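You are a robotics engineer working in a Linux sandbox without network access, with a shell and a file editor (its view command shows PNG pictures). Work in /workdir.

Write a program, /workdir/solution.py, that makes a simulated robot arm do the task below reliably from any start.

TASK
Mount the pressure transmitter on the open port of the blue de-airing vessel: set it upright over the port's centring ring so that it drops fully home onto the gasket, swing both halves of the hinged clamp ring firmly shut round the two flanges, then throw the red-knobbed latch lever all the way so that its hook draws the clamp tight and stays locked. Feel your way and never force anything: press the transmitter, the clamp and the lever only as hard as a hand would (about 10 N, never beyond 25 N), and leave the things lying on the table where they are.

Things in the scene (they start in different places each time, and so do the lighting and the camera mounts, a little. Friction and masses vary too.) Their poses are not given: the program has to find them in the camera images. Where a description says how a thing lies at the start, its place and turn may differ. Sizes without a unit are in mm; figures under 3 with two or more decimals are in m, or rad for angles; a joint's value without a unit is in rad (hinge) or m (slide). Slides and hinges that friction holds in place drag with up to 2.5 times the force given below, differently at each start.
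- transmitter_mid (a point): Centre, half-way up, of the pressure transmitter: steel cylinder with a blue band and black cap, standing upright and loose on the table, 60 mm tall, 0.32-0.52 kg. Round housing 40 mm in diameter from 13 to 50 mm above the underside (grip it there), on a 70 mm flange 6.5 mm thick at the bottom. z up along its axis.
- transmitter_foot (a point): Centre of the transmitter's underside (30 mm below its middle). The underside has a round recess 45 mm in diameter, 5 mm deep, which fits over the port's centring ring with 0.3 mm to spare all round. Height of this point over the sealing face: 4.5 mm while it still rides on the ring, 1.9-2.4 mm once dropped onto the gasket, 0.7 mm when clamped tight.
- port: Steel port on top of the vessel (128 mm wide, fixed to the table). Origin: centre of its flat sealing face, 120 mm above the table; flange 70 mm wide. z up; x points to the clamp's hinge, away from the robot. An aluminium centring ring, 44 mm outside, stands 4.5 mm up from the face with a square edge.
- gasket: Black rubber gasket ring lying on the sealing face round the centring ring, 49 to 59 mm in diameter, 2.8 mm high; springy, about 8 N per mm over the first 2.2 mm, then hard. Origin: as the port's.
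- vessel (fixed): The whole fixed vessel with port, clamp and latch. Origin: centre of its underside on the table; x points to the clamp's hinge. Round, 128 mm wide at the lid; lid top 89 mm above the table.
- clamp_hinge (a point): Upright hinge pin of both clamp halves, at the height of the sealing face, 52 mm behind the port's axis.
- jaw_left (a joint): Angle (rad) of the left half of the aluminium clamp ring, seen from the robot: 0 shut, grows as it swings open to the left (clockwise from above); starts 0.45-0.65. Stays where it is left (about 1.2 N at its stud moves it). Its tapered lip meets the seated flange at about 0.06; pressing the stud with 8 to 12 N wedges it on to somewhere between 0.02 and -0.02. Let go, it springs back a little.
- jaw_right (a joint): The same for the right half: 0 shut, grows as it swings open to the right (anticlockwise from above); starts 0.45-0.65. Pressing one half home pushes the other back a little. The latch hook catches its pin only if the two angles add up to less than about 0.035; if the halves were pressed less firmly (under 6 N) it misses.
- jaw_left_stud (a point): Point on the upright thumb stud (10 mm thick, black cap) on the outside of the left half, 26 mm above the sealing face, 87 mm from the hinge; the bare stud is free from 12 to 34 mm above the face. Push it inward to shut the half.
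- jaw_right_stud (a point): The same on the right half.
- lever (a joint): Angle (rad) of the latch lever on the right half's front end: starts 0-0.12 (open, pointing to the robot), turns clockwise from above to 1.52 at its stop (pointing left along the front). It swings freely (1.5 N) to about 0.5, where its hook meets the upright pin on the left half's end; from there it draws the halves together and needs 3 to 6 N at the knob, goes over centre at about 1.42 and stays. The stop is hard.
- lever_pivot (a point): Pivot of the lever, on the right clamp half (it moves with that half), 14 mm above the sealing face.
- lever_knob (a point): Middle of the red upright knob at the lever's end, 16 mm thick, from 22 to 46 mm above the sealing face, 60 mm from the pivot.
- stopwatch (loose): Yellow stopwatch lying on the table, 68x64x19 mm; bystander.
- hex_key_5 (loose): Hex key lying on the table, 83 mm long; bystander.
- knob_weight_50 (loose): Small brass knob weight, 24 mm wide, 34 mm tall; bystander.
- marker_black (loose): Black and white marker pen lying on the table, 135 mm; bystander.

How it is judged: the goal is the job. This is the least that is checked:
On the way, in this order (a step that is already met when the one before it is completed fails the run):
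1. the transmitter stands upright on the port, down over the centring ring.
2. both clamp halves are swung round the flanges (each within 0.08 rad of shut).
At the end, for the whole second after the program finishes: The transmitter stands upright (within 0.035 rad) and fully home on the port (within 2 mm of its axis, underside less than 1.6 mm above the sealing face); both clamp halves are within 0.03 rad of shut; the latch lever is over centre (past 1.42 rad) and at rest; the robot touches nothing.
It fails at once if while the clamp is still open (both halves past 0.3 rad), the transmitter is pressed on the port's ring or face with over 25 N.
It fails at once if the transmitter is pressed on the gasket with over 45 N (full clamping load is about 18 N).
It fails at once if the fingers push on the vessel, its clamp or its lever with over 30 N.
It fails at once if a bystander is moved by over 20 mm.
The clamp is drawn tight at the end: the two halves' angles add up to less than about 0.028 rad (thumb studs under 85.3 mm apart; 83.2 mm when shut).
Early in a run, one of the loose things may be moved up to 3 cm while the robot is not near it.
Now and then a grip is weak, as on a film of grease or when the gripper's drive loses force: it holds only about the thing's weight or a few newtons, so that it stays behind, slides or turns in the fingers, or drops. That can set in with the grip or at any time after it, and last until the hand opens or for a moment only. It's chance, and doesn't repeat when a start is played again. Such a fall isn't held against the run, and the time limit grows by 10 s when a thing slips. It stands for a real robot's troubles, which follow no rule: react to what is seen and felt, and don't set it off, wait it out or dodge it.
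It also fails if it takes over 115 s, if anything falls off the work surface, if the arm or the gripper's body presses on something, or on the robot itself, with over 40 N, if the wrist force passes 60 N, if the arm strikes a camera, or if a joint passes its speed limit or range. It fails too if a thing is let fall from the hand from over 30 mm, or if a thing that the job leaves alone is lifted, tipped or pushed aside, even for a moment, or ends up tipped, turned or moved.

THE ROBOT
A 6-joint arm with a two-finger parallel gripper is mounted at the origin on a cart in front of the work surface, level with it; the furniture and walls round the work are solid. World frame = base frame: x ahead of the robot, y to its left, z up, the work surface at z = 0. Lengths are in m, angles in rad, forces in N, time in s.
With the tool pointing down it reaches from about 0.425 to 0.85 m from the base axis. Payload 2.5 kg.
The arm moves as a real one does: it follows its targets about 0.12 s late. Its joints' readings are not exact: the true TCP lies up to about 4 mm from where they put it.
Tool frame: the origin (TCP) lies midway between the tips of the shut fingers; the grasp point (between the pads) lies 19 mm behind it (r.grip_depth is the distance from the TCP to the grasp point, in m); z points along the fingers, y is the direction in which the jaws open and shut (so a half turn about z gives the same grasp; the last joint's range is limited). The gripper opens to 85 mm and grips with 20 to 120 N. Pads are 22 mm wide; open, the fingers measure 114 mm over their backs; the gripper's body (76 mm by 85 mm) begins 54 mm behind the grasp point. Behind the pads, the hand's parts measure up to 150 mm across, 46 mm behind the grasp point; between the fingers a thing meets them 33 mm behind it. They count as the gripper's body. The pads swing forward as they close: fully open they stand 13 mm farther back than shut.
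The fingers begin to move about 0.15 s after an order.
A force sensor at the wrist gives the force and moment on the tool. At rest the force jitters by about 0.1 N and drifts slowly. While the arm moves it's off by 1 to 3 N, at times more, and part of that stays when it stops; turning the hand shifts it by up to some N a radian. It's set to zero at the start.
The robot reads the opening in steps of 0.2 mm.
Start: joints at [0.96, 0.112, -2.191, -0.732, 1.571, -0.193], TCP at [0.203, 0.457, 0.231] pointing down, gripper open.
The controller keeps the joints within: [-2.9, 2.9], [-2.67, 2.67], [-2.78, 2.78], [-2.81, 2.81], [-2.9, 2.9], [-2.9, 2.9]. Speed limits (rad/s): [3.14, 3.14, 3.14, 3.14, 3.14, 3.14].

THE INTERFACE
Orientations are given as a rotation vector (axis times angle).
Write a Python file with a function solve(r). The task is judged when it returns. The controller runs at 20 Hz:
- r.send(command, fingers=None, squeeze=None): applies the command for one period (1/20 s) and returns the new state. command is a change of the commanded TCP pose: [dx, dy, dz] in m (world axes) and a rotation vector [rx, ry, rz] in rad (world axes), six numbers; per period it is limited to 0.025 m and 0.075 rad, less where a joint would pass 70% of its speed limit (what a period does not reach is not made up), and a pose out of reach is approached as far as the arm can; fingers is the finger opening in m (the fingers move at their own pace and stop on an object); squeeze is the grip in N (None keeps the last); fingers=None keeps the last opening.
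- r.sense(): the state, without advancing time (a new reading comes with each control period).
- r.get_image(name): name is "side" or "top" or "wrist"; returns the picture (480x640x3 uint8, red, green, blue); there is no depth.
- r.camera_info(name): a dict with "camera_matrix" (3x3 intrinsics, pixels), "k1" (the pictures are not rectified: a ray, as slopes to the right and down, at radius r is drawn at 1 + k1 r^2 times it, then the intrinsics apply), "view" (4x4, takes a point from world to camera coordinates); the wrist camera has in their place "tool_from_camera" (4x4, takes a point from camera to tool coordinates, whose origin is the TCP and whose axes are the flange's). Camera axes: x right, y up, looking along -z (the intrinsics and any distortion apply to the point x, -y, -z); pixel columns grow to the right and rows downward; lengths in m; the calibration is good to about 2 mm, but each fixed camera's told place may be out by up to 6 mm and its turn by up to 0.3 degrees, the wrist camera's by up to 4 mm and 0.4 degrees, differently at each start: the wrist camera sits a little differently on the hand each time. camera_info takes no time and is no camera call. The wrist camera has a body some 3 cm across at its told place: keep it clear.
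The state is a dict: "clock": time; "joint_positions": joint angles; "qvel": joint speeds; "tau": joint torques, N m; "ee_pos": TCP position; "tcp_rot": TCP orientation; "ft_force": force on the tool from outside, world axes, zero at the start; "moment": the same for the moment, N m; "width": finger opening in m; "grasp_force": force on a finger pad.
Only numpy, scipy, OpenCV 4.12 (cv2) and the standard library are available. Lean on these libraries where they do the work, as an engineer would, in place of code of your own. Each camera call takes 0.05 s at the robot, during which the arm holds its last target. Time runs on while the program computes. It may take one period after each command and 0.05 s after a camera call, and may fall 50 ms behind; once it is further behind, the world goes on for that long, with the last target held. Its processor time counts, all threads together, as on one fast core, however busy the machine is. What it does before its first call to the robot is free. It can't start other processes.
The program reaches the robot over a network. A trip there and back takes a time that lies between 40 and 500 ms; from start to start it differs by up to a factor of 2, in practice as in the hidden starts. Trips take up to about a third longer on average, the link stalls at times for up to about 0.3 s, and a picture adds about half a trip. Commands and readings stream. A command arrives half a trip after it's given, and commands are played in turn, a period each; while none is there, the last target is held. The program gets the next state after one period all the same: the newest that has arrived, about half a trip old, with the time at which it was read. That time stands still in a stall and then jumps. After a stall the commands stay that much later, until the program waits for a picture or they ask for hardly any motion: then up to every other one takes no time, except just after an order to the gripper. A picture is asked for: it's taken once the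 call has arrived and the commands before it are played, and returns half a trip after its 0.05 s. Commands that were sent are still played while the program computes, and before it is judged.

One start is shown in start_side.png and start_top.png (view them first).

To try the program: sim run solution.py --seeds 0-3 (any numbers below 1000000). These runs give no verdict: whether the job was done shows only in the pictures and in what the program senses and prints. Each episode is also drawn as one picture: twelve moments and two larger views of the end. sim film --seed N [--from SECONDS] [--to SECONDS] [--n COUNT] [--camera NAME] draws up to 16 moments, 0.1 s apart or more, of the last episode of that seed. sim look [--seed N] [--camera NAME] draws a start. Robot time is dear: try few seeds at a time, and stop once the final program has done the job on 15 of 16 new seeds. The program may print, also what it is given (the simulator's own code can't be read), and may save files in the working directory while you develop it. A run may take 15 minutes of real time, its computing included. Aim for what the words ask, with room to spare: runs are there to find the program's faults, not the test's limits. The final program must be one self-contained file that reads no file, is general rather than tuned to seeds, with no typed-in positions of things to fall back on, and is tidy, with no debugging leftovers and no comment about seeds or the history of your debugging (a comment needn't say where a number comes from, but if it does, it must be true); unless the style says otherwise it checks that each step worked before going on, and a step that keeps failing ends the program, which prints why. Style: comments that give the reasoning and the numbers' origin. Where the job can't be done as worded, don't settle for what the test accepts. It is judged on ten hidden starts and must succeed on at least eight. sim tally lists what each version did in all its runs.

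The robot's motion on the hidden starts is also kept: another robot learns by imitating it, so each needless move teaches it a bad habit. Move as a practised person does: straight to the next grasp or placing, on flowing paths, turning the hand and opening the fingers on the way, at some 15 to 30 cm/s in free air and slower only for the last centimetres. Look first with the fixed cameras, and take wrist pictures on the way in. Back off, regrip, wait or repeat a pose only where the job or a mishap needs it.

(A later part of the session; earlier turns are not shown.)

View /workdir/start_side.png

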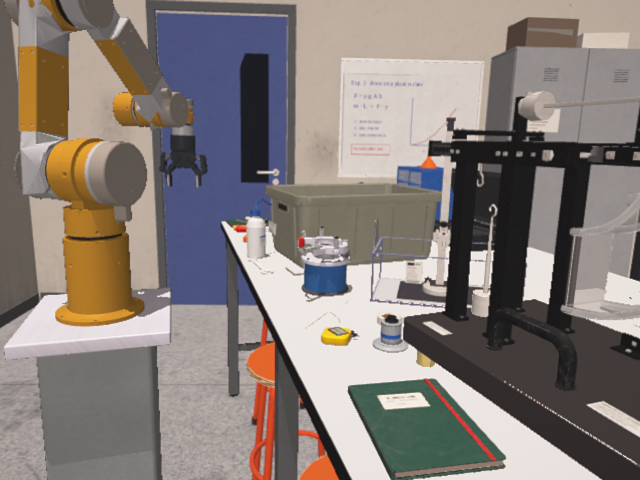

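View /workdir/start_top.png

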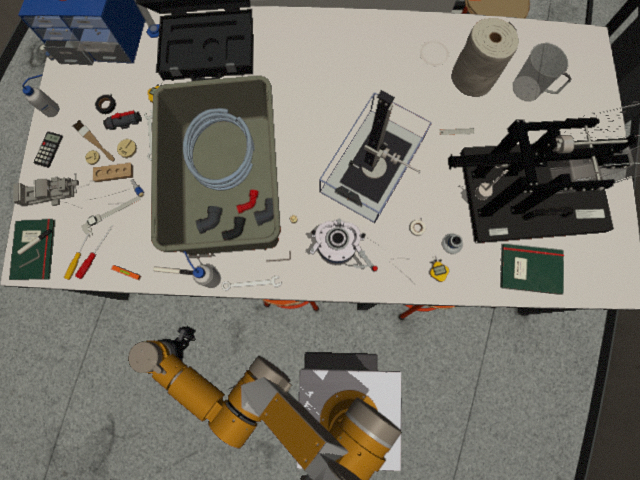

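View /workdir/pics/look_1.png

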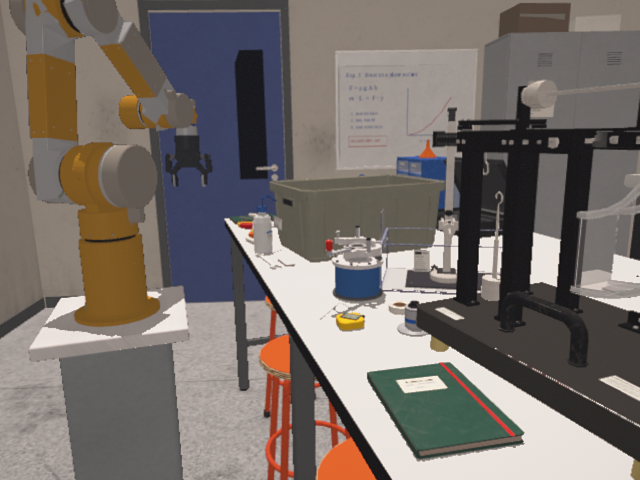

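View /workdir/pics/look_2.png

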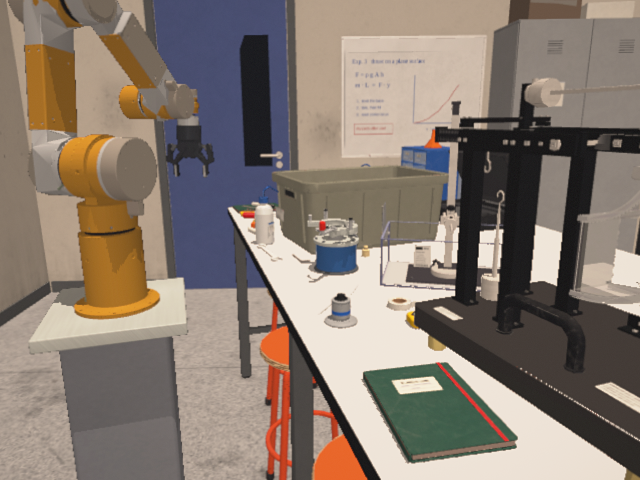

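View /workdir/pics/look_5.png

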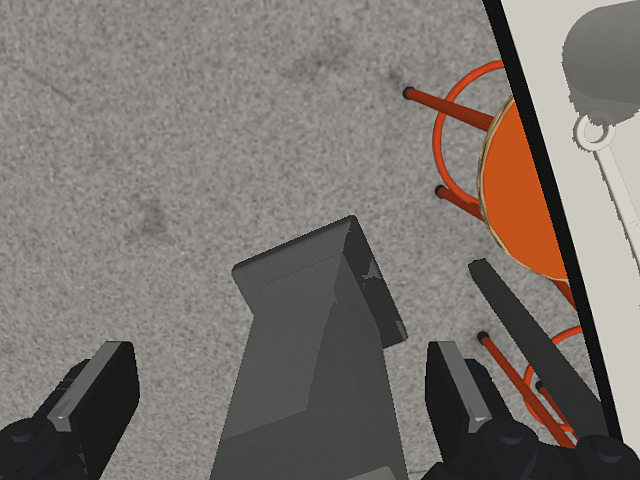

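```bash
cd /workdir; mkdir -p d; for s in $(seq 0 23); do f=$(sim look --seed $s --camera top | awk '{print $2}'); cp $f d/top_$s.png; f=$(sim look --seed $s --camera side | awk '{print $2}'); cp $f d/side_$s.png; done
cat > info.py <<'E'
import numpy as np, cv2, pickle
def solve(r):
    np.set_printoptions(precision=4, suppress=True)
    print(r.sense(), r.grip_depth, dir(r))
    for n in ("top","side","wrist"):
        print(n, r.camera_info(n))
    for n in ("top","side","wrist"):
        r.get_image(n); print(r.sense()['clock'])
    for i in range(10): print(r.send([0]*6)['clock'])
E
sim run info.py --seeds 0
python3 -c "
import cv2,numpy as np
ims=[cv2.resize(cv2.imread(f'd/top_{s}.png')[170:320,260:500],None,fx=2,fy=2,interpolation=cv2.INTER_CUBIC) for s in range(24)]
cv2.imwrite('m.png',np.vstack([np.hstack(ims[i*4:i*4+4]) for i in range(6)]))"
```

View /workdir/m.png

```text
seed 0: ran (3.15 s)
  peaks (forces smoothed over 0.04 s; joint_speed as a share of its limit): {'wrist_N': 0.28, 'joint_speed': 0.0}
  printed:
    {'clock': 0.0, 'joint_positions': array([ 0.9595,  0.1165, -2.1982, -0.7272,  1.5708, -0.1925]), 'qvel': array([ 0.0016, -0.005 ,  0.004 , -0.0069, -0.0027, -0.0001]), 'tau': array([  0.0132, -25.735 ,  19.7471,  -5.7543,   0.0076,   0.0063]), 'ee_pos': array([0.2007, 0.453 , 0.2246]), 'tcp_rot': array([ 2.6294,  1.7077, -0.0242]), 'ft_force': array([0., 0., 0.]), 'moment': array([-0.0001, -0.0008,  0.0005]), 'grasp_force': 0.0, 'width': 0.085461} 0.0187 ['MotionError', '__class__', '__delattr__', '__dict__', '__dir__', '__doc__', '__eq__', '__format__', '__ge__', '__getattribute__', '__getstate__', '__gt__', '__hash__', '__init__', '__init_subclass__', '__le__', '__lt__', '__module__', '__ne__', '__new__', '__reduce__', '__reduce_ex__', '__repr__', '__setattr__', '__sizeof__', '__str__', '__subclasshook__', '__weakref__', 'camera_info', 'get_image', 'grip_depth', 'send', 'sense']
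    top {'camera_matrix': array([[435.8126,   0.    , 322.651 ],
           [  0.    , 435.8126, 240.0923],
           [  0.    ,   0.    ,   1.    ]]), 'k1': -0.09901524899577237, 'view': array([[ 0.0026, -1.    ,  0.0024,  0.1032],
           [ 0.9805,  0.003 ,  0.1966, -0.5464],
           [-0.1966,  0.0019,  0.9805, -1.3211],
           [ 0.    ,  0.    ,  0.    ,  1.    ]])}
    side {'camera_matrix': array([[494.9051,   0.    , 320.1865],
           [  0.    , 494.9051, 237.1734],
           [  0.    ,   0.    ,   1.    ]]), 'k1': 0.019370181982904182, 'view': array([[ 0.9553, -0.2949, -0.0227, -0.4686],
           [ 0.0823,  0.1915,  0.978 , -0.1716],
           [-0.284 , -0.9362,  0.2072, -1.1534],
           [ 0.    ,  0.    ,  0.    ,  1.    ]])}
    wrist {'camera_matrix': array([[506.0967,   0.    , 322.4833],
           [  0.    , 506.0967, 237.5646],
           [  0.    ,   0.    ,   1.    ]]), 'k1': -0.08928127677659917, 'tool_from_camera': array([[-0.0001,  0.95  ,  0.3121,  0.0793],
           [ 1.    , -0.0003,  0.001 ,  0.0137],
           [ 0.0011,  0.3121, -0.95  , -0.1436],
           [ 0.    ,  0.    ,  0.    ,  1.    ]])}
    0.2667
    0.6917
    1.075
    1.125
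    1.2167
    1.2667
    1.325
    1.375
    1.4
    1.45
    1.4917
    1.5417
    1.6167
seed 0 drawn, picture: /workdir/pics/film_1_0.png
1 run
```

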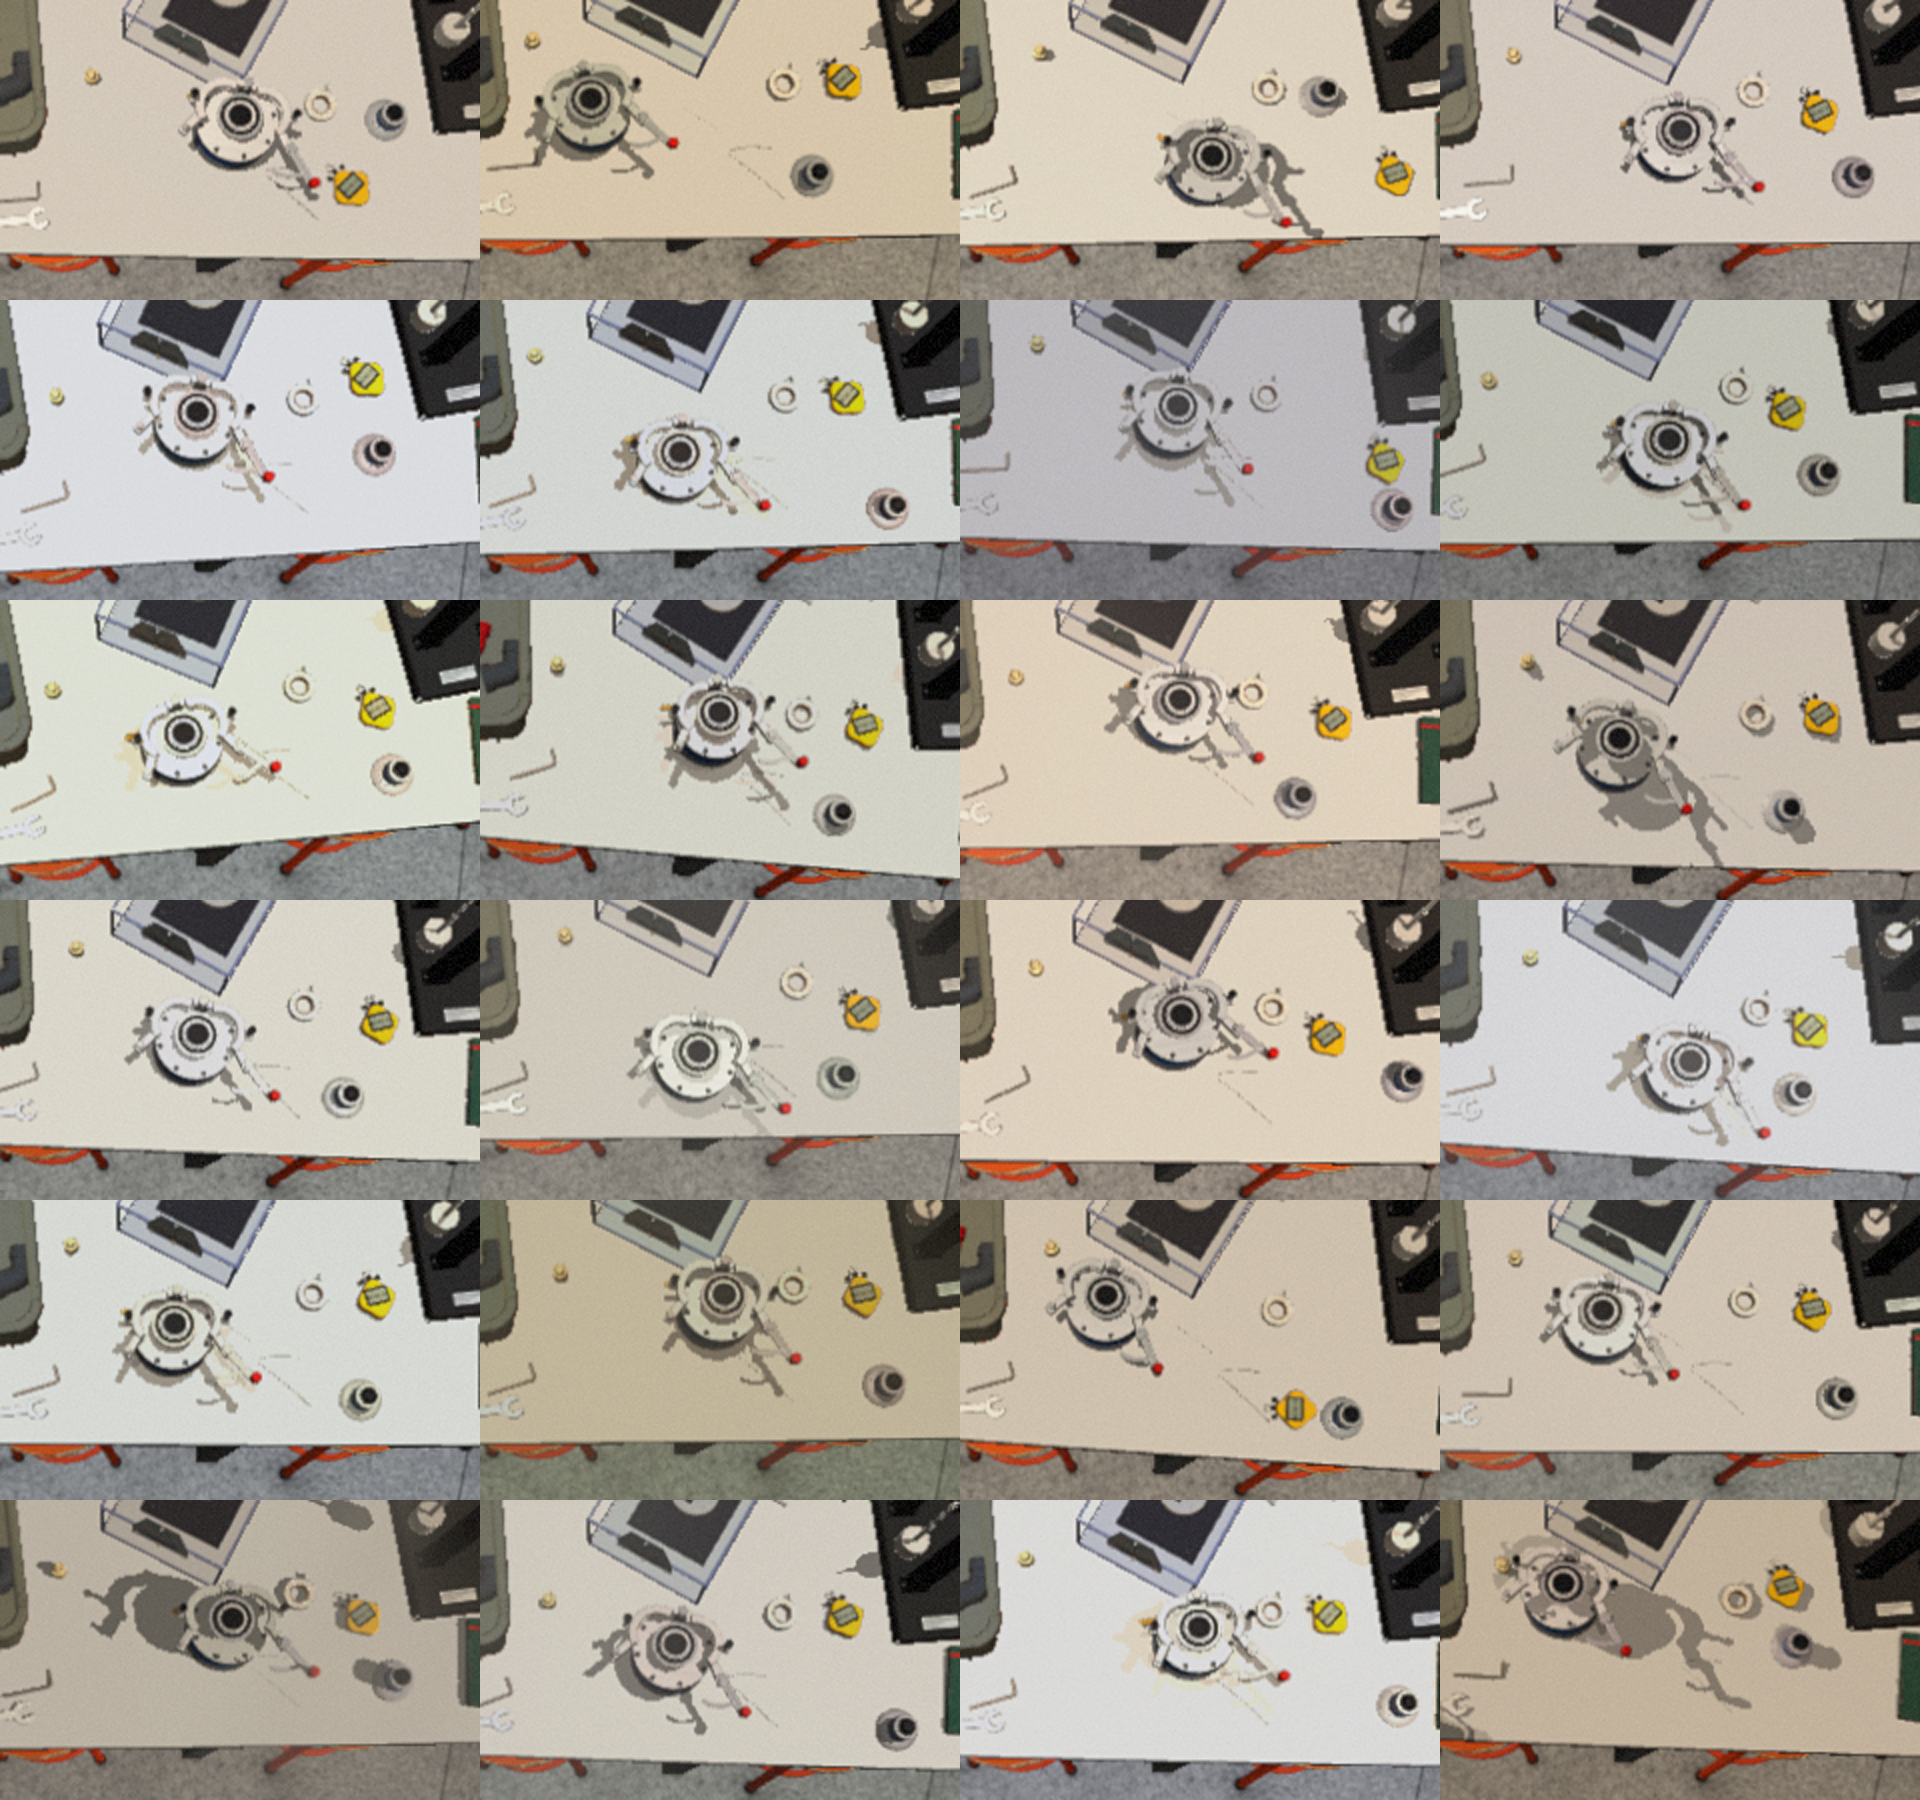

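```bash
cd /workdir; cat > explore.py <<'E'
import numpy as np, cv2, pickle
from scipy.spatial.transform import Rotation as Ro
def down(yaw): return Ro.from_euler('z',yaw)*Ro.from_rotvec([np.pi,0,0])
def solve(r):
    np.set_printoptions(precision=4, suppress=True)
    s=r.sense(); P=[s['ee_pos'].copy(), Ro.from_rotvec(s['tcp_rot'])]
    log=[]; shots=[]
    info={n:r.camera_info(n) for n in ("top","side","wrist")}
    top=r.get_image('top'); side=r.get_image('side')
    def bp(u,v,z):
        c=info['top']; x=cv2.undistortPoints(np.array([[[u,v]]],float),c['camera_matrix'],np.array([c['k1'],0,0,0]))[0,0]
        T=np.linalg.inv(c['view']); d=T[:3,:3]@[x[0],-x[1],-1]; return T[:3,3]+d*(z-T[2,3])/d[2]
    port=bp(260+120,170+58,.12); tr=bp(260+196,170+57,.06); print(port,tr)
    def go(p,yaw,T,f=None):
        p0,R0=P; dR=(down(yaw)*R0.inv()).as_rotvec(); n=int(T*20); last=0
        for i in range(1,n+1):
            t=i/n; a=t**3*(10-15*t+6*t*t)
            s=r.send(np.r_[(p-p0)*(a-last),dR*(a-last)],fingers=f); last=a; log.append((p0+(p-p0)*a,s))
        P[:]=[np.array(p),down(yaw)]
    def shot():
        for i in range(8): log.append((P[0],r.send([0]*6)))
        im=r.get_image('wrist'); s=r.sense(); shots.append((im,s,r.get_image('side'))); print(P[0],s['ee_pos'],(Ro.from_rotvec(s['tcp_rot'])*P[1].inv()).as_rotvec(),s['ft_force'],s['moment'],s['joint_positions'])
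    go(np.array([.42,.15,.30]),.3,2.5)
    go(port+[-.06,0,.14],0,2); shot()
    go(port+[-.05,0,.07],0,1); shot()
    go(port+[-.05,-.04,.07],-1.5,2); shot()
    go(port+[-.05,0,.07],-2.6,2,0.); shot()
    go(port+[-.03,0,.07],1.5,4) if 0 else None
    go(port+[-.05,0,.1],0,3,.085)
    go(np.r_[tr[:2]-[.03,0],.2],0,2); shot()
    go(np.r_[tr[:2]-[.0,0],.09],0,2); shot()
    pickle.dump(dict(info=info,top=top,side=side,shots=shots,log=log),open('/workdir/d/ex0.pkl','wb'))
E
sim run explore.py --seeds 0
python3 -c "
import cv2,numpy as np,pickle
d=pickle.load(open('d/ex0.pkl','rb'))
ims=[s[0][...,::-1] for s in d['shots']]
cv2.imwrite('m.png',np.vstack([np.hstack(ims[i*2:i*2+2]) for i in range(3)]))
ims=[s[2][...,::-1] for s in d['shots']]
cv2.imwrite('m2.png',np.vstack([np.hstack(ims[i*2:i*2+2]) for i in range(3)]))"
```

View /workdir/m.png

View /workdir/m2.png

```text
seed 0: ran (25.97 s)
  peaks (forces smoothed over 0.04 s; joint_speed as a share of its limit): {'wrist_N': 1.96, 'joint_speed': 0.48}
  printed:
    [ 0.5707 -0.0685  0.12  ] [ 0.5889 -0.321   0.06  ]
    [ 0.5107 -0.0685  0.26  ] [ 0.5134 -0.0646  0.2667] [-0.0031 -0.0164  0.0001] [ 0.3688 -0.2677 -0.0688] [-0.0157  0.0123  0.0003] [-0.3121  0.0824 -2.0909 -0.6191  1.5729 -0.3122]
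    [ 0.5207 -0.0685  0.19  ] [ 0.5234 -0.0647  0.1968] [-0.0031 -0.0166  0.0001] [ 0.4328 -0.2454  0.1072] [-0.0227 -0.0036 -0.0053] [-0.3063  0.2641 -2.173  -0.883   1.5729 -0.3063]
    [ 0.5207 -0.1085  0.19  ] [ 0.5234 -0.1047  0.1966] [-0.0165  0.0021 -0.    ] [-0.2703 -0.9224 -0.294 ] [-0.025   0.0242 -0.0119] [-0.3705  0.2796 -2.1364 -0.8493  1.5547  1.1295]
    [ 0.5207 -0.0685  0.19  ] [ 0.5234 -0.0647  0.1967] [-0.0058  0.0156 -0.    ] [-0.701 -0.974  0.046] [-0.0436  0.0335 -0.0033] [-0.3009  0.2637 -2.14   -0.8197  1.5606  2.2992]
    [ 0.5589 -0.321   0.2   ] [ 0.5616 -0.3171  0.2068] [-0.0036 -0.0165 -0.0491] [ 0.4331 -0.2439 -0.0681] [-0.0117  0.0192  0.0066] [-0.6655  0.504  -1.7385 -0.6871  1.5777 -0.6163]
    [ 0.5889 -0.321   0.09  ] [ 0.5916 -0.3173  0.0969] [-0.0039 -0.0166 -0.0493] [ 0.2491 -0.5268 -0.143 ] [-0.0248  0.0238 -0.0058] [-0.6376  0.7822 -1.7027 -0.9298  1.5772 -0.5882]
seed 0 drawn, picture: /workdir/pics/film_2_0.png
1 run
```

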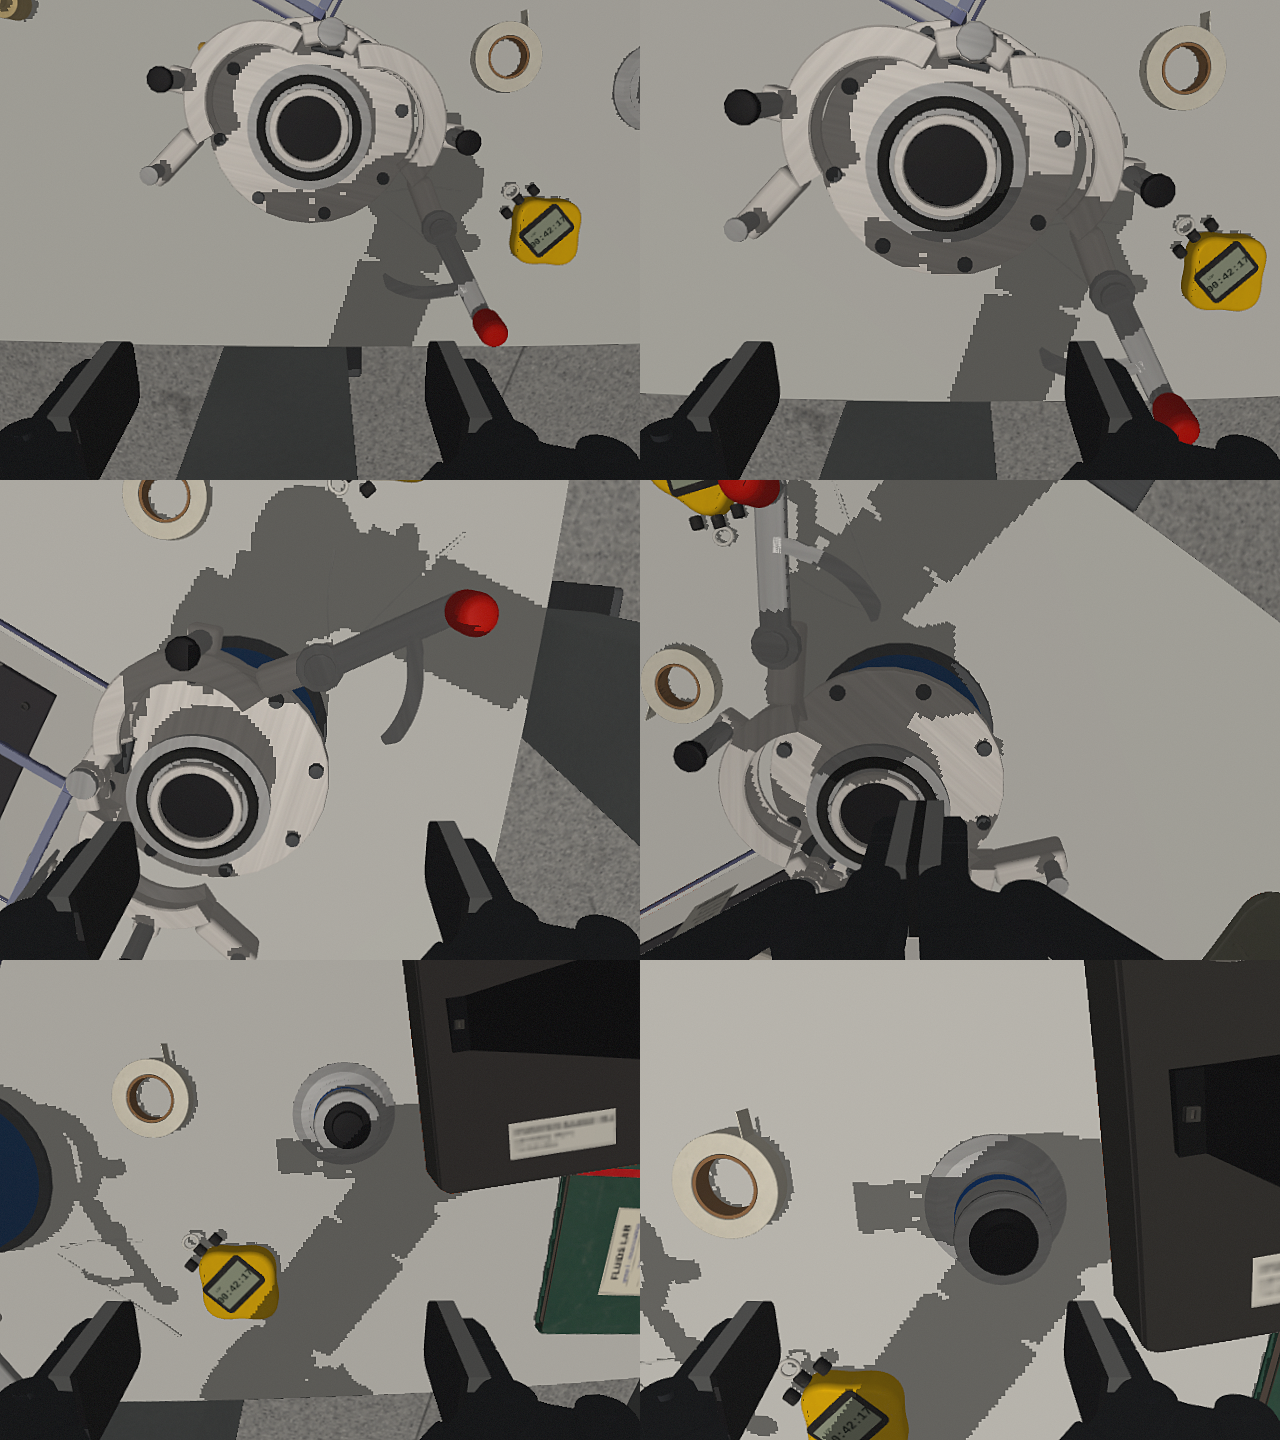

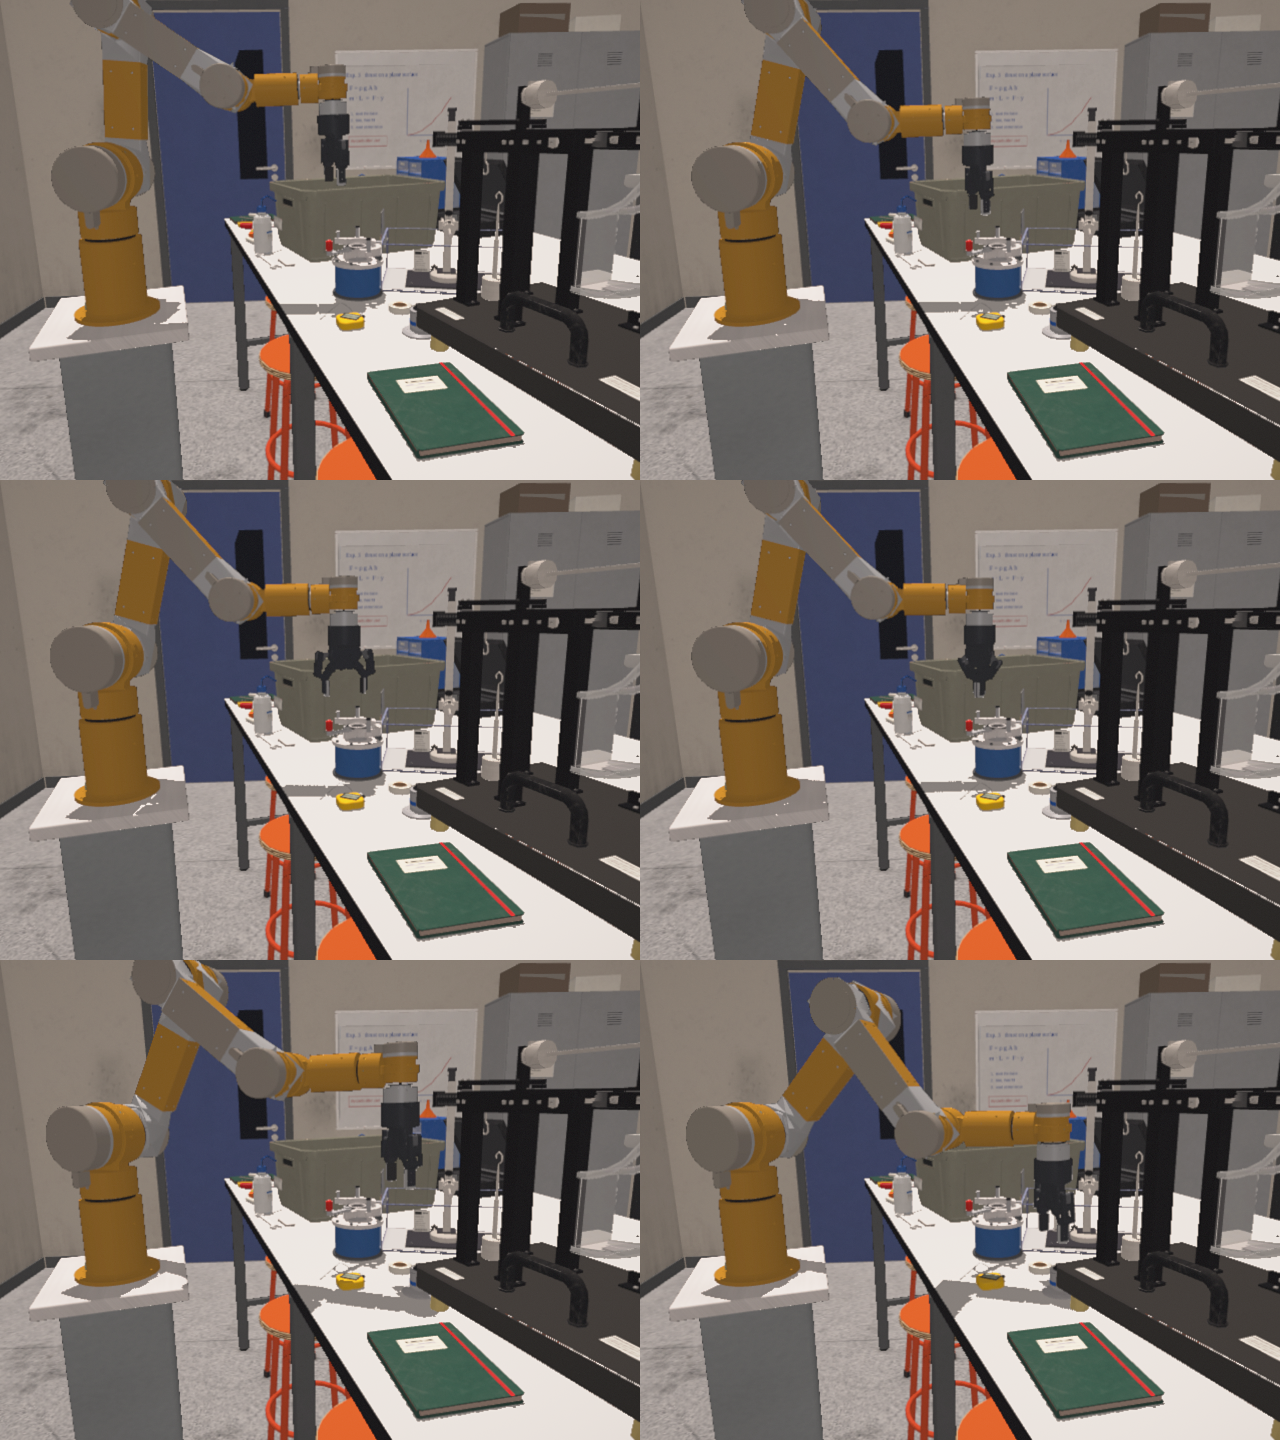

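```bash
cd /workdir; python3 -c "
import cv2,numpy as np,pickle
np.set_printoptions(precision=4,suppress=True,linewidth=200)
d=pickle.load(open('d/ex0.pkl','rb'))
for i,(p,s) in enumerate(d['log'][:130]):
  if i<14 or i%3==0 or i>85: print(i,s['clock'],p,(s['ee_pos']-p)*1000,s['ft_force'].round(2),s['joint_positions'])
im=d['shots'][1][0][...,::-1]; a=cv2.resize(im[:300,60:560],None,fx=3,fy=3,interpolation=cv2.INTER_NEAREST)
b=cv2.resize(d['shots'][5][0][150:340,260:450,::-1],None,fx=4,fy=4,interpolation=cv2.INTER_NEAREST)
cv2.imwrite('m.png',a); cv2.imwrite('m2.png',b)
"
```

View /workdir/m.png

View /workdir/m2.png

```text
0 0.7167 [0.2007 0.453  0.2247] [-0.0253  0.0363  0.0105] [-0.2  -0.21 -0.03] [ 0.9595  0.1165 -2.1982 -0.7272  1.5708 -0.1925]
1 0.8167 [0.2008 0.4528 0.2247] [-0.1196  0.2227  0.015 ] [-0.27 -0.24  0.06] [ 0.9595  0.1164 -2.1981 -0.7273  1.5708 -0.1925]
2 0.8667 [0.2011 0.4524 0.2248] [-0.43    0.6173 -0.1199] [-0.15 -0.2  -0.05] [ 0.9595  0.1165 -2.1981 -0.7272  1.5708 -0.1925]
3 0.9167 [0.2017 0.4516 0.225 ] [-0.9795  1.4099 -0.2804] [-0.09 -0.12  0.02] [ 0.9595  0.1164 -2.1981 -0.7273  1.5708 -0.1925]
4 0.9583 [0.2026 0.4504 0.2253] [-1.8633  2.6314 -0.5857] [-0.19 -0.16  0.16] [ 0.9595  0.1164 -2.1981 -0.7273  1.5708 -0.1925]
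5 0.9833 [0.2038 0.4487 0.2257] [-3.1302  4.3698 -1.0302] [-0.12 -0.17 -0.  ] [ 0.9595  0.1164 -2.1981 -0.7273  1.5708 -0.1925]
6 1.0333 [0.2055 0.4463 0.2263] [-4.8209  6.6954 -1.6164] [-0.02 -0.08  0.09] [ 0.9595  0.1165 -2.1981 -0.7273  1.5708 -0.1925]
7 1.0667 [0.2077 0.4434 0.227 ] [-6.9534  9.6562 -2.34  ] [-0.06 -0.03  0.09] [ 0.9595  0.1164 -2.1981 -0.7273  1.5708 -0.1925]
8 1.1167 [0.2103 0.4398 0.2279] [-9.5756 13.279  -3.2372] [-0.12 -0.03  0.02] [ 0.9595  0.1164 -2.1981 -0.7273  1.5708 -0.1925]
9 1.2167 [0.2134 0.4355 0.229 ] [-12.1456  17.3832  -3.5648] [ 0.21  0.22 -0.66] [ 0.9583  0.1147 -2.1983 -0.7271  1.5708 -0.1925]
10 1.2583 [0.217  0.4304 0.2303] [-14.899   22.2983  -3.658 ] [-0.4   0.17 -0.02] [ 0.9567  0.1125 -2.1982 -0.7272  1.5709 -0.1925]
11 1.3167 [0.2211 0.4247 0.2317] [-17.2592  27.5365  -3.0636] [-1.13  0.39 -0.53] [ 0.9532  0.1082 -2.1983 -0.7272  1.5709 -0.1917]
12 1.3667 [0.2258 0.4184 0.2333] [-19.8252  33.0454  -2.6529] [-0.34  1.54 -0.22] [ 0.9487  0.1033 -2.1992 -0.7274  1.5709 -0.1908]
13 1.3917 [0.2309 0.4113 0.235 ] [-23.8723  39.309   -3.5541] [-0.23  1.16 -0.22] [ 0.946   0.1004 -2.2004 -0.7274  1.5709 -0.1903]
15 1.4833 [0.2425 0.3953 0.239 ] [-31.0775  50.3764  -5.1764] [-0.14  0.74  0.38] [ 0.9327  0.0876 -2.208  -0.7255  1.5709 -0.188 ]
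18 1.6583 [0.2629 0.3671 0.246 ] [-39.3872  61.7243  -7.8195] [-0.05  0.6   0.33] [ 0.8912  0.051  -2.2301 -0.7118  1.5709 -0.1822]
21 1.8167 [0.2859 0.3353 0.2539] [-46.2202  71.3789  -9.9552] [-0.47  0.76 -0.79] [ 0.8344  0.005  -2.2548 -0.6921  1.5702 -0.1766]
24 1.925 [0.3103 0.3015 0.2623] [-57.1122  86.4584 -13.5937] [ 0.97  0.79 -0.06] [ 0.785  -0.0316 -2.2716 -0.6736  1.5699 -0.1735]
27 2.1167 [0.3348 0.2677 0.2707] [-53.654   81.863  -12.1732] [ 0.41 -1.94  0.98] [ 0.6798 -0.0987 -2.2945 -0.6324  1.5687 -0.171 ]
30 2.2667 [0.3578 0.2359 0.2786] [-59.0104  88.6694 -14.2307] [-0.48  1.31  0.36] [ 0.6092 -0.1351 -2.3015 -0.6036  1.5687 -0.171 ]
33 2.4 [0.3782 0.2077 0.2856] [-58.3612  87.488  -13.988 ] [ 0.19 -0.09 -0.59] [ 0.525  -0.1699 -2.3021 -0.5715  1.5686 -0.1716]
36 2.55 [0.3949 0.1846 0.2914] [-51.5035  77.0421 -12.077 ] [ 0.12 -0.06  0.13] [ 0.429  -0.1967 -2.2931 -0.5364  1.5685 -0.1739]
39 2.7 [0.4073 0.1675 0.2956] [-41.6061  63.2036  -8.6596] [ 0.16  0.63 -0.93] [ 0.3411 -0.2091 -2.2746 -0.5073  1.5685 -0.1748]
42 2.8667 [0.4152 0.1567 0.2983] [-28.3578  44.4625  -3.8839] [ 0.53 -1.11  0.11] [ 0.2595 -0.2106 -2.2494 -0.4825  1.5685 -0.1748]
45 3.0 [0.419  0.1514 0.2997] [-18.5442  30.9646   0.2901] [-0.15 -1.68  0.49] [ 0.2094 -0.2071 -2.2291 -0.4687  1.5685 -0.1725]
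48 3.15 [0.42 0.15 0.3 ] [-8.311  17.1999  3.63  ] [ 0.63 -0.36 -0.18] [ 0.1698 -0.1988 -2.2096 -0.4577  1.5691 -0.1693]
51 3.2583 [0.4201 0.1497 0.3   ] [-2.9396 10.5775  5.1879] [ 0.86 -0.2   0.26] [ 0.1518 -0.1925 -2.1989 -0.4527  1.5696 -0.1673]
54 3.425 [0.4215 0.1465 0.2994] [-0.0612  8.5537  6.8815] [ 0.03 -0.35  0.14] [ 0.1383 -0.1872 -2.1903 -0.4489  1.5701 -0.1656]
57 3.575 [0.4253 0.1373 0.2977] [-2.9187 16.6354  8.8262] [-0.02  0.09 -0.02] [ 0.1354 -0.1859 -2.1883 -0.448   1.5703 -0.1652]
60 3.7667 [0.4319 0.1212 0.2947] [-8.9573 31.1156 11.4938] [0.12 0.03 0.09] [ 0.1315 -0.1851 -2.1881 -0.448   1.5704 -0.1653]
63 3.875 [0.4413 0.0986 0.2906] [-16.6214  49.8506  15.1418] [ 0.31  0.49 -0.01] [ 0.1222 -0.1832 -2.1883 -0.4498  1.5704 -0.1699]
66 4.0667 [0.4528 0.071  0.2855] [-21.4681  62.2811  17.6403] [ 0.07 -0.08  0.96] [ 0.0862 -0.175  -2.1924 -0.4633  1.5708 -0.1854]
69 4.2 [0.4654 0.0408 0.28  ] [-26.9363  75.373   19.8994] [ 0.8  -0.52  0.84] [ 0.0463 -0.1633 -2.1953 -0.4778  1.571  -0.2017]
72 4.3583 [0.4779 0.0105 0.2745] [-29.7258  82.0417  21.0888] [ 0.16 -0.05 -0.22] [-0.0073 -0.1434 -2.1956 -0.498   1.5714 -0.2228]
75 4.4917 [ 0.4894 -0.0171  0.2694] [-31.7701  84.671   20.2257] [ 0.44  0.59 -0.53] [-0.062  -0.1173 -2.1936 -0.5191  1.5714 -0.2431]
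78 4.65 [ 0.4988 -0.0397  0.2653] [-27.7686  75.2915  18.5637] [ 0.94 -0.34 -0.4 ] [-0.1291 -0.0774 -2.1812 -0.5467  1.5719 -0.266 ]
81 4.8 [ 0.5055 -0.0558  0.2623] [-22.2413  61.7115  15.8805] [-0.08 -0.85 -0.57] [-0.1878 -0.0346 -2.1631 -0.5708  1.5721 -0.2837]
84 4.9667 [ 0.5093 -0.065   0.2606] [-14.14    41.8784  12.0276] [ 0.68 -0.66  0.37] [-0.2416  0.0115 -2.139  -0.5924  1.5723 -0.2977]
86 5.0583 [ 0.5104 -0.0677  0.2602] [-9.6193 31.5772 10.4537] [ 0.48 -1.31 -0.62] [-0.2644  0.0333 -2.1255 -0.6014  1.5725 -0.3029]
87 5.1 [ 0.5106 -0.0682  0.26  ] [-7.5869 27.045   9.857 ] [-0.54 -0.39 -0.87] [-0.2732  0.0419 -2.1197 -0.6048  1.5725 -0.3048]
88 5.1667 [ 0.5107 -0.0685  0.26  ] [-4.5863 20.2422  8.8796] [-0.17 -1.87 -0.73] [-0.2851  0.054  -2.1115 -0.6093  1.5726 -0.3073]
89 5.2167 [ 0.5107 -0.0685  0.26  ] [-2.7042 15.9165  8.2246] [ 1.15 -1.27  0.19] [-0.2924  0.0615 -2.1062 -0.612   1.5727 -0.3087]
90 5.2667 [ 0.5107 -0.0685  0.26  ] [-1.1512 12.3353  7.6707] [ 0.91 -1.4  -0.01] [-0.2983  0.0678 -2.1018 -0.6141  1.5727 -0.3098]
91 5.3167 [ 0.5107 -0.0685  0.26  ] [0.092  9.5032 7.2576] [ 0.78 -0.57 -0.92] [-0.303   0.0728 -2.0983 -0.6158  1.5727 -0.3106]
92 5.3583 [ 0.5107 -0.0685  0.26  ] [0.9003 7.6734 7.0069] [ 0.34 -0.35  0.24] [-0.306   0.076  -2.0959 -0.6168  1.5728 -0.3111]
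93 5.4083 [ 0.5107 -0.0685  0.26  ] [1.6124 6.0751 6.8018] [ 0.2  -0.15 -0.38] [-0.3086  0.0788 -2.0938 -0.6178  1.5728 -0.3116]
94 5.4583 [ 0.5107 -0.0685  0.26  ] [2.0851 5.0442 6.6931] [ 0.16 -0.74  0.14] [-0.3102  0.0806 -2.0925 -0.6184  1.5728 -0.3119]
95 5.5167 [ 0.5107 -0.0685  0.26  ] [2.3955 4.4012 6.6606] [ 0.19 -0.7   0.18] [-0.3113  0.0817 -2.0916 -0.6188  1.5729 -0.3121]
96 5.5667 [ 0.5107 -0.0685  0.26  ] [2.5189 4.1773 6.681 ] [ 0.27 -0.54  0.04] [-0.3116  0.082  -2.0913 -0.6189  1.5729 -0.3122]
97 5.5833 [ 0.5107 -0.0685  0.26  ] [2.5452 4.1485 6.6986] [ 0.31 -0.39 -0.01] [-0.3116  0.082  -2.0912 -0.619   1.5729 -0.3122]
98 6.5083 [ 0.5108 -0.0685  0.2599] [2.6294 3.8002 6.7395] [ 0.32 -0.29 -0.1 ] [-0.3122  0.0825 -2.0909 -0.6191  1.5729 -0.3122]
99 6.55 [ 0.5108 -0.0685  0.2594] [2.5522 3.8031 7.2544] [ 0.39 -0.27 -0.11] [-0.3122  0.0825 -2.0909 -0.6191  1.5729 -0.3122]
100 6.6 [ 0.511  -0.0685  0.2581] [2.373  3.8026 8.5181] [ 0.42 -0.29 -0.09] [-0.3122  0.0825 -2.0909 -0.6191  1.5729 -0.3122]
101 6.6333 [ 0.5113 -0.0685  0.2559] [ 2.061   3.8016 10.7091] [ 0.35 -0.19 -0.08] [-0.3122  0.0825 -2.0909 -0.6191  1.5729 -0.3122]
102 6.6833 [ 0.5118 -0.0685  0.2528] [ 1.6039  3.7991 13.9009] [ 0.47 -0.29 -0.15] [-0.3122  0.0825 -2.0909 -0.6191  1.5729 -0.3122]
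103 6.7333 [ 0.5124 -0.0685  0.2486] [ 1.0097  3.7985 18.0747] [ 0.44 -0.26 -0.04] [-0.3122  0.0825 -2.0909 -0.6191  1.5729 -0.3122]
104 6.7833 [ 0.5131 -0.0685  0.2435] [ 0.2899  3.8045 23.1134] [ 0.32 -0.18 -0.07] [-0.3122  0.0825 -2.0909 -0.6191  1.5729 -0.3122]
105 6.8083 [ 0.5139 -0.0685  0.2378] [-0.5283  3.8048 28.8655] [ 0.42 -0.34 -0.12] [-0.3122  0.0825 -2.0909 -0.6191  1.5729 -0.3122]
106 6.8583 [ 0.5148 -0.0685  0.2315] [-1.2975  3.7687 35.1254] [ 0.26 -0.21 -0.02] [-0.3122  0.0828 -2.0909 -0.6198  1.5729 -0.3122]
107 6.9417 [ 0.5157 -0.0685  0.225 ] [-1.2464  3.4612 41.5396] [ 0.33 -0.12  0.72] [-0.3122  0.0853 -2.091  -0.625   1.5729 -0.3122]
108 7.0083 [ 0.5167 -0.0685  0.2185] [-1.4925  3.2601 46.1223] [ 0.19 -0.45  0.91] [-0.3122  0.0906 -2.0942 -0.6348  1.5729 -0.3122]
109 7.0583 [ 0.5176 -0.0685  0.2122] [-2.2186  3.196  49.0952] [-0.06 -0.34  0.97] [-0.3122  0.0974 -2.099  -0.6457  1.5729 -0.3122]
110 7.1 [ 0.5184 -0.0685  0.2065] [-2.845   3.1325 51.2931] [0.42 0.08 1.09] [-0.3122  0.105  -2.1041 -0.6575  1.5729 -0.3122]
111 7.15 [ 0.5191 -0.0685  0.2014] [-3.3342  3.0292 51.4075] [0.53 0.13 1.06] [-0.3122  0.1156 -2.1108 -0.6732  1.5729 -0.3122]
112 7.2083 [ 0.5197 -0.0685  0.1972] [-3.0964  2.936  49.6685] [ 0.12 -0.    0.55] [-0.3119  0.1299 -2.1187 -0.6953  1.5729 -0.312 ]
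113 7.2583 [ 0.5202 -0.0685  0.1941] [-2.6097  2.8638 47.1638] [0.19 0.26 0.12] [-0.3115  0.1443 -2.126  -0.7173  1.5729 -0.3114]
114 7.3083 [ 0.5205 -0.0685  0.1919] [-2.1015  2.8469 42.9375] [ 0.51 -0.18  0.28] [-0.311   0.1604 -2.1337 -0.7406  1.5729 -0.3109]
115 7.35 [ 0.5207 -0.0685  0.1906] [-1.6455  2.8727 38.6466] [ 0.96 -0.44  0.68] [-0.3106  0.1745 -2.14   -0.7603  1.5729 -0.3104]
116 7.4 [ 0.5207 -0.0685  0.1901] [-0.9476  2.8924 32.6014] [ 0.16 -0.03  0.79] [-0.3101  0.1916 -2.1471 -0.7838  1.5729 -0.3099]
117 7.4583 [ 0.5207 -0.0685  0.19  ] [-0.1021  2.9166 25.4896] [ 0.27  0.51 -0.11] [-0.3096  0.2107 -2.1544 -0.8096  1.5729 -0.3093]
118 7.5083 [ 0.5207 -0.0685  0.19  ] [ 0.5527  2.9379 19.9817] [ 0.18  0.14 -0.4 ] [-0.3091  0.2257 -2.1597 -0.8293  1.5729 -0.3089]
119 7.5583 [ 0.5207 -0.0685  0.19  ] [ 1.1041  2.9548 15.2634] [ 0.66  0.14 -0.51] [-0.3088  0.2387 -2.164  -0.8461  1.5729 -0.3085]
120 7.6083 [ 0.5207 -0.0685  0.19  ] [ 1.5456  2.9729 11.5061] [ 0.36 -0.27 -0.85] [-0.3085  0.2493 -2.1672 -0.8595  1.5729 -0.308 ]
121 7.6583 [ 0.5207 -0.0685  0.19  ] [1.8812 3.0814 8.8568] [ 0.24 -0.42 -0.53] [-0.3081  0.2568 -2.1696 -0.8695  1.5729 -0.3075]
122 7.6917 [ 0.5207 -0.0685  0.19  ] [2.1035 3.1759 7.752 ] [ 0.2  -0.01 -0.24] [-0.3078  0.2602 -2.1707 -0.8742  1.5729 -0.3073]
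123 7.7417 [ 0.5207 -0.0685  0.19  ] [2.4046 3.2856 6.9047] [ 0.36  0.01 -0.34] [-0.3074  0.2631 -2.1717 -0.8789  1.5729 -0.307 ]
124 7.7917 [ 0.5207 -0.0685  0.19  ] [2.6594 3.3798 6.7628] [ 0.53  0.06 -0.2 ] [-0.3071  0.2641 -2.1721 -0.8813  1.5729 -0.3069]
125 7.8417 [ 0.5207 -0.0685  0.19  ] [2.8732 3.4557 6.9689] [ 0.57 -0.14  0.13] [-0.3068  0.2641 -2.1722 -0.8824  1.5729 -0.3067]
126 8.725 [ 0.5207 -0.0685  0.19  ] [2.6659 3.8243 6.7421] [ 0.49 -0.26  0.17] [-0.3063  0.2641 -2.1731 -0.8831  1.5729 -0.3063]
127 8.775 [ 0.5207 -0.0685  0.19  ] [2.6643 3.8671 6.7412] [ 0.61 -0.29  0.14] [-0.3063  0.2641 -2.1731 -0.8831  1.5729 -0.3063]
128 8.8167 [ 0.5207 -0.0686  0.19  ] [2.6661 3.972  6.7438] [ 0.37 -0.23  0.08] [-0.3063  0.2641 -2.1731 -0.8831  1.5729 -0.3063]
129 8.85 [ 0.5207 -0.0688  0.19  ] [2.6578 4.1628 6.7352] [ 0.5  -0.27  0.15] [-0.3063  0.2641 -2.1731 -0.8831  1.5729 -0.3063]
```

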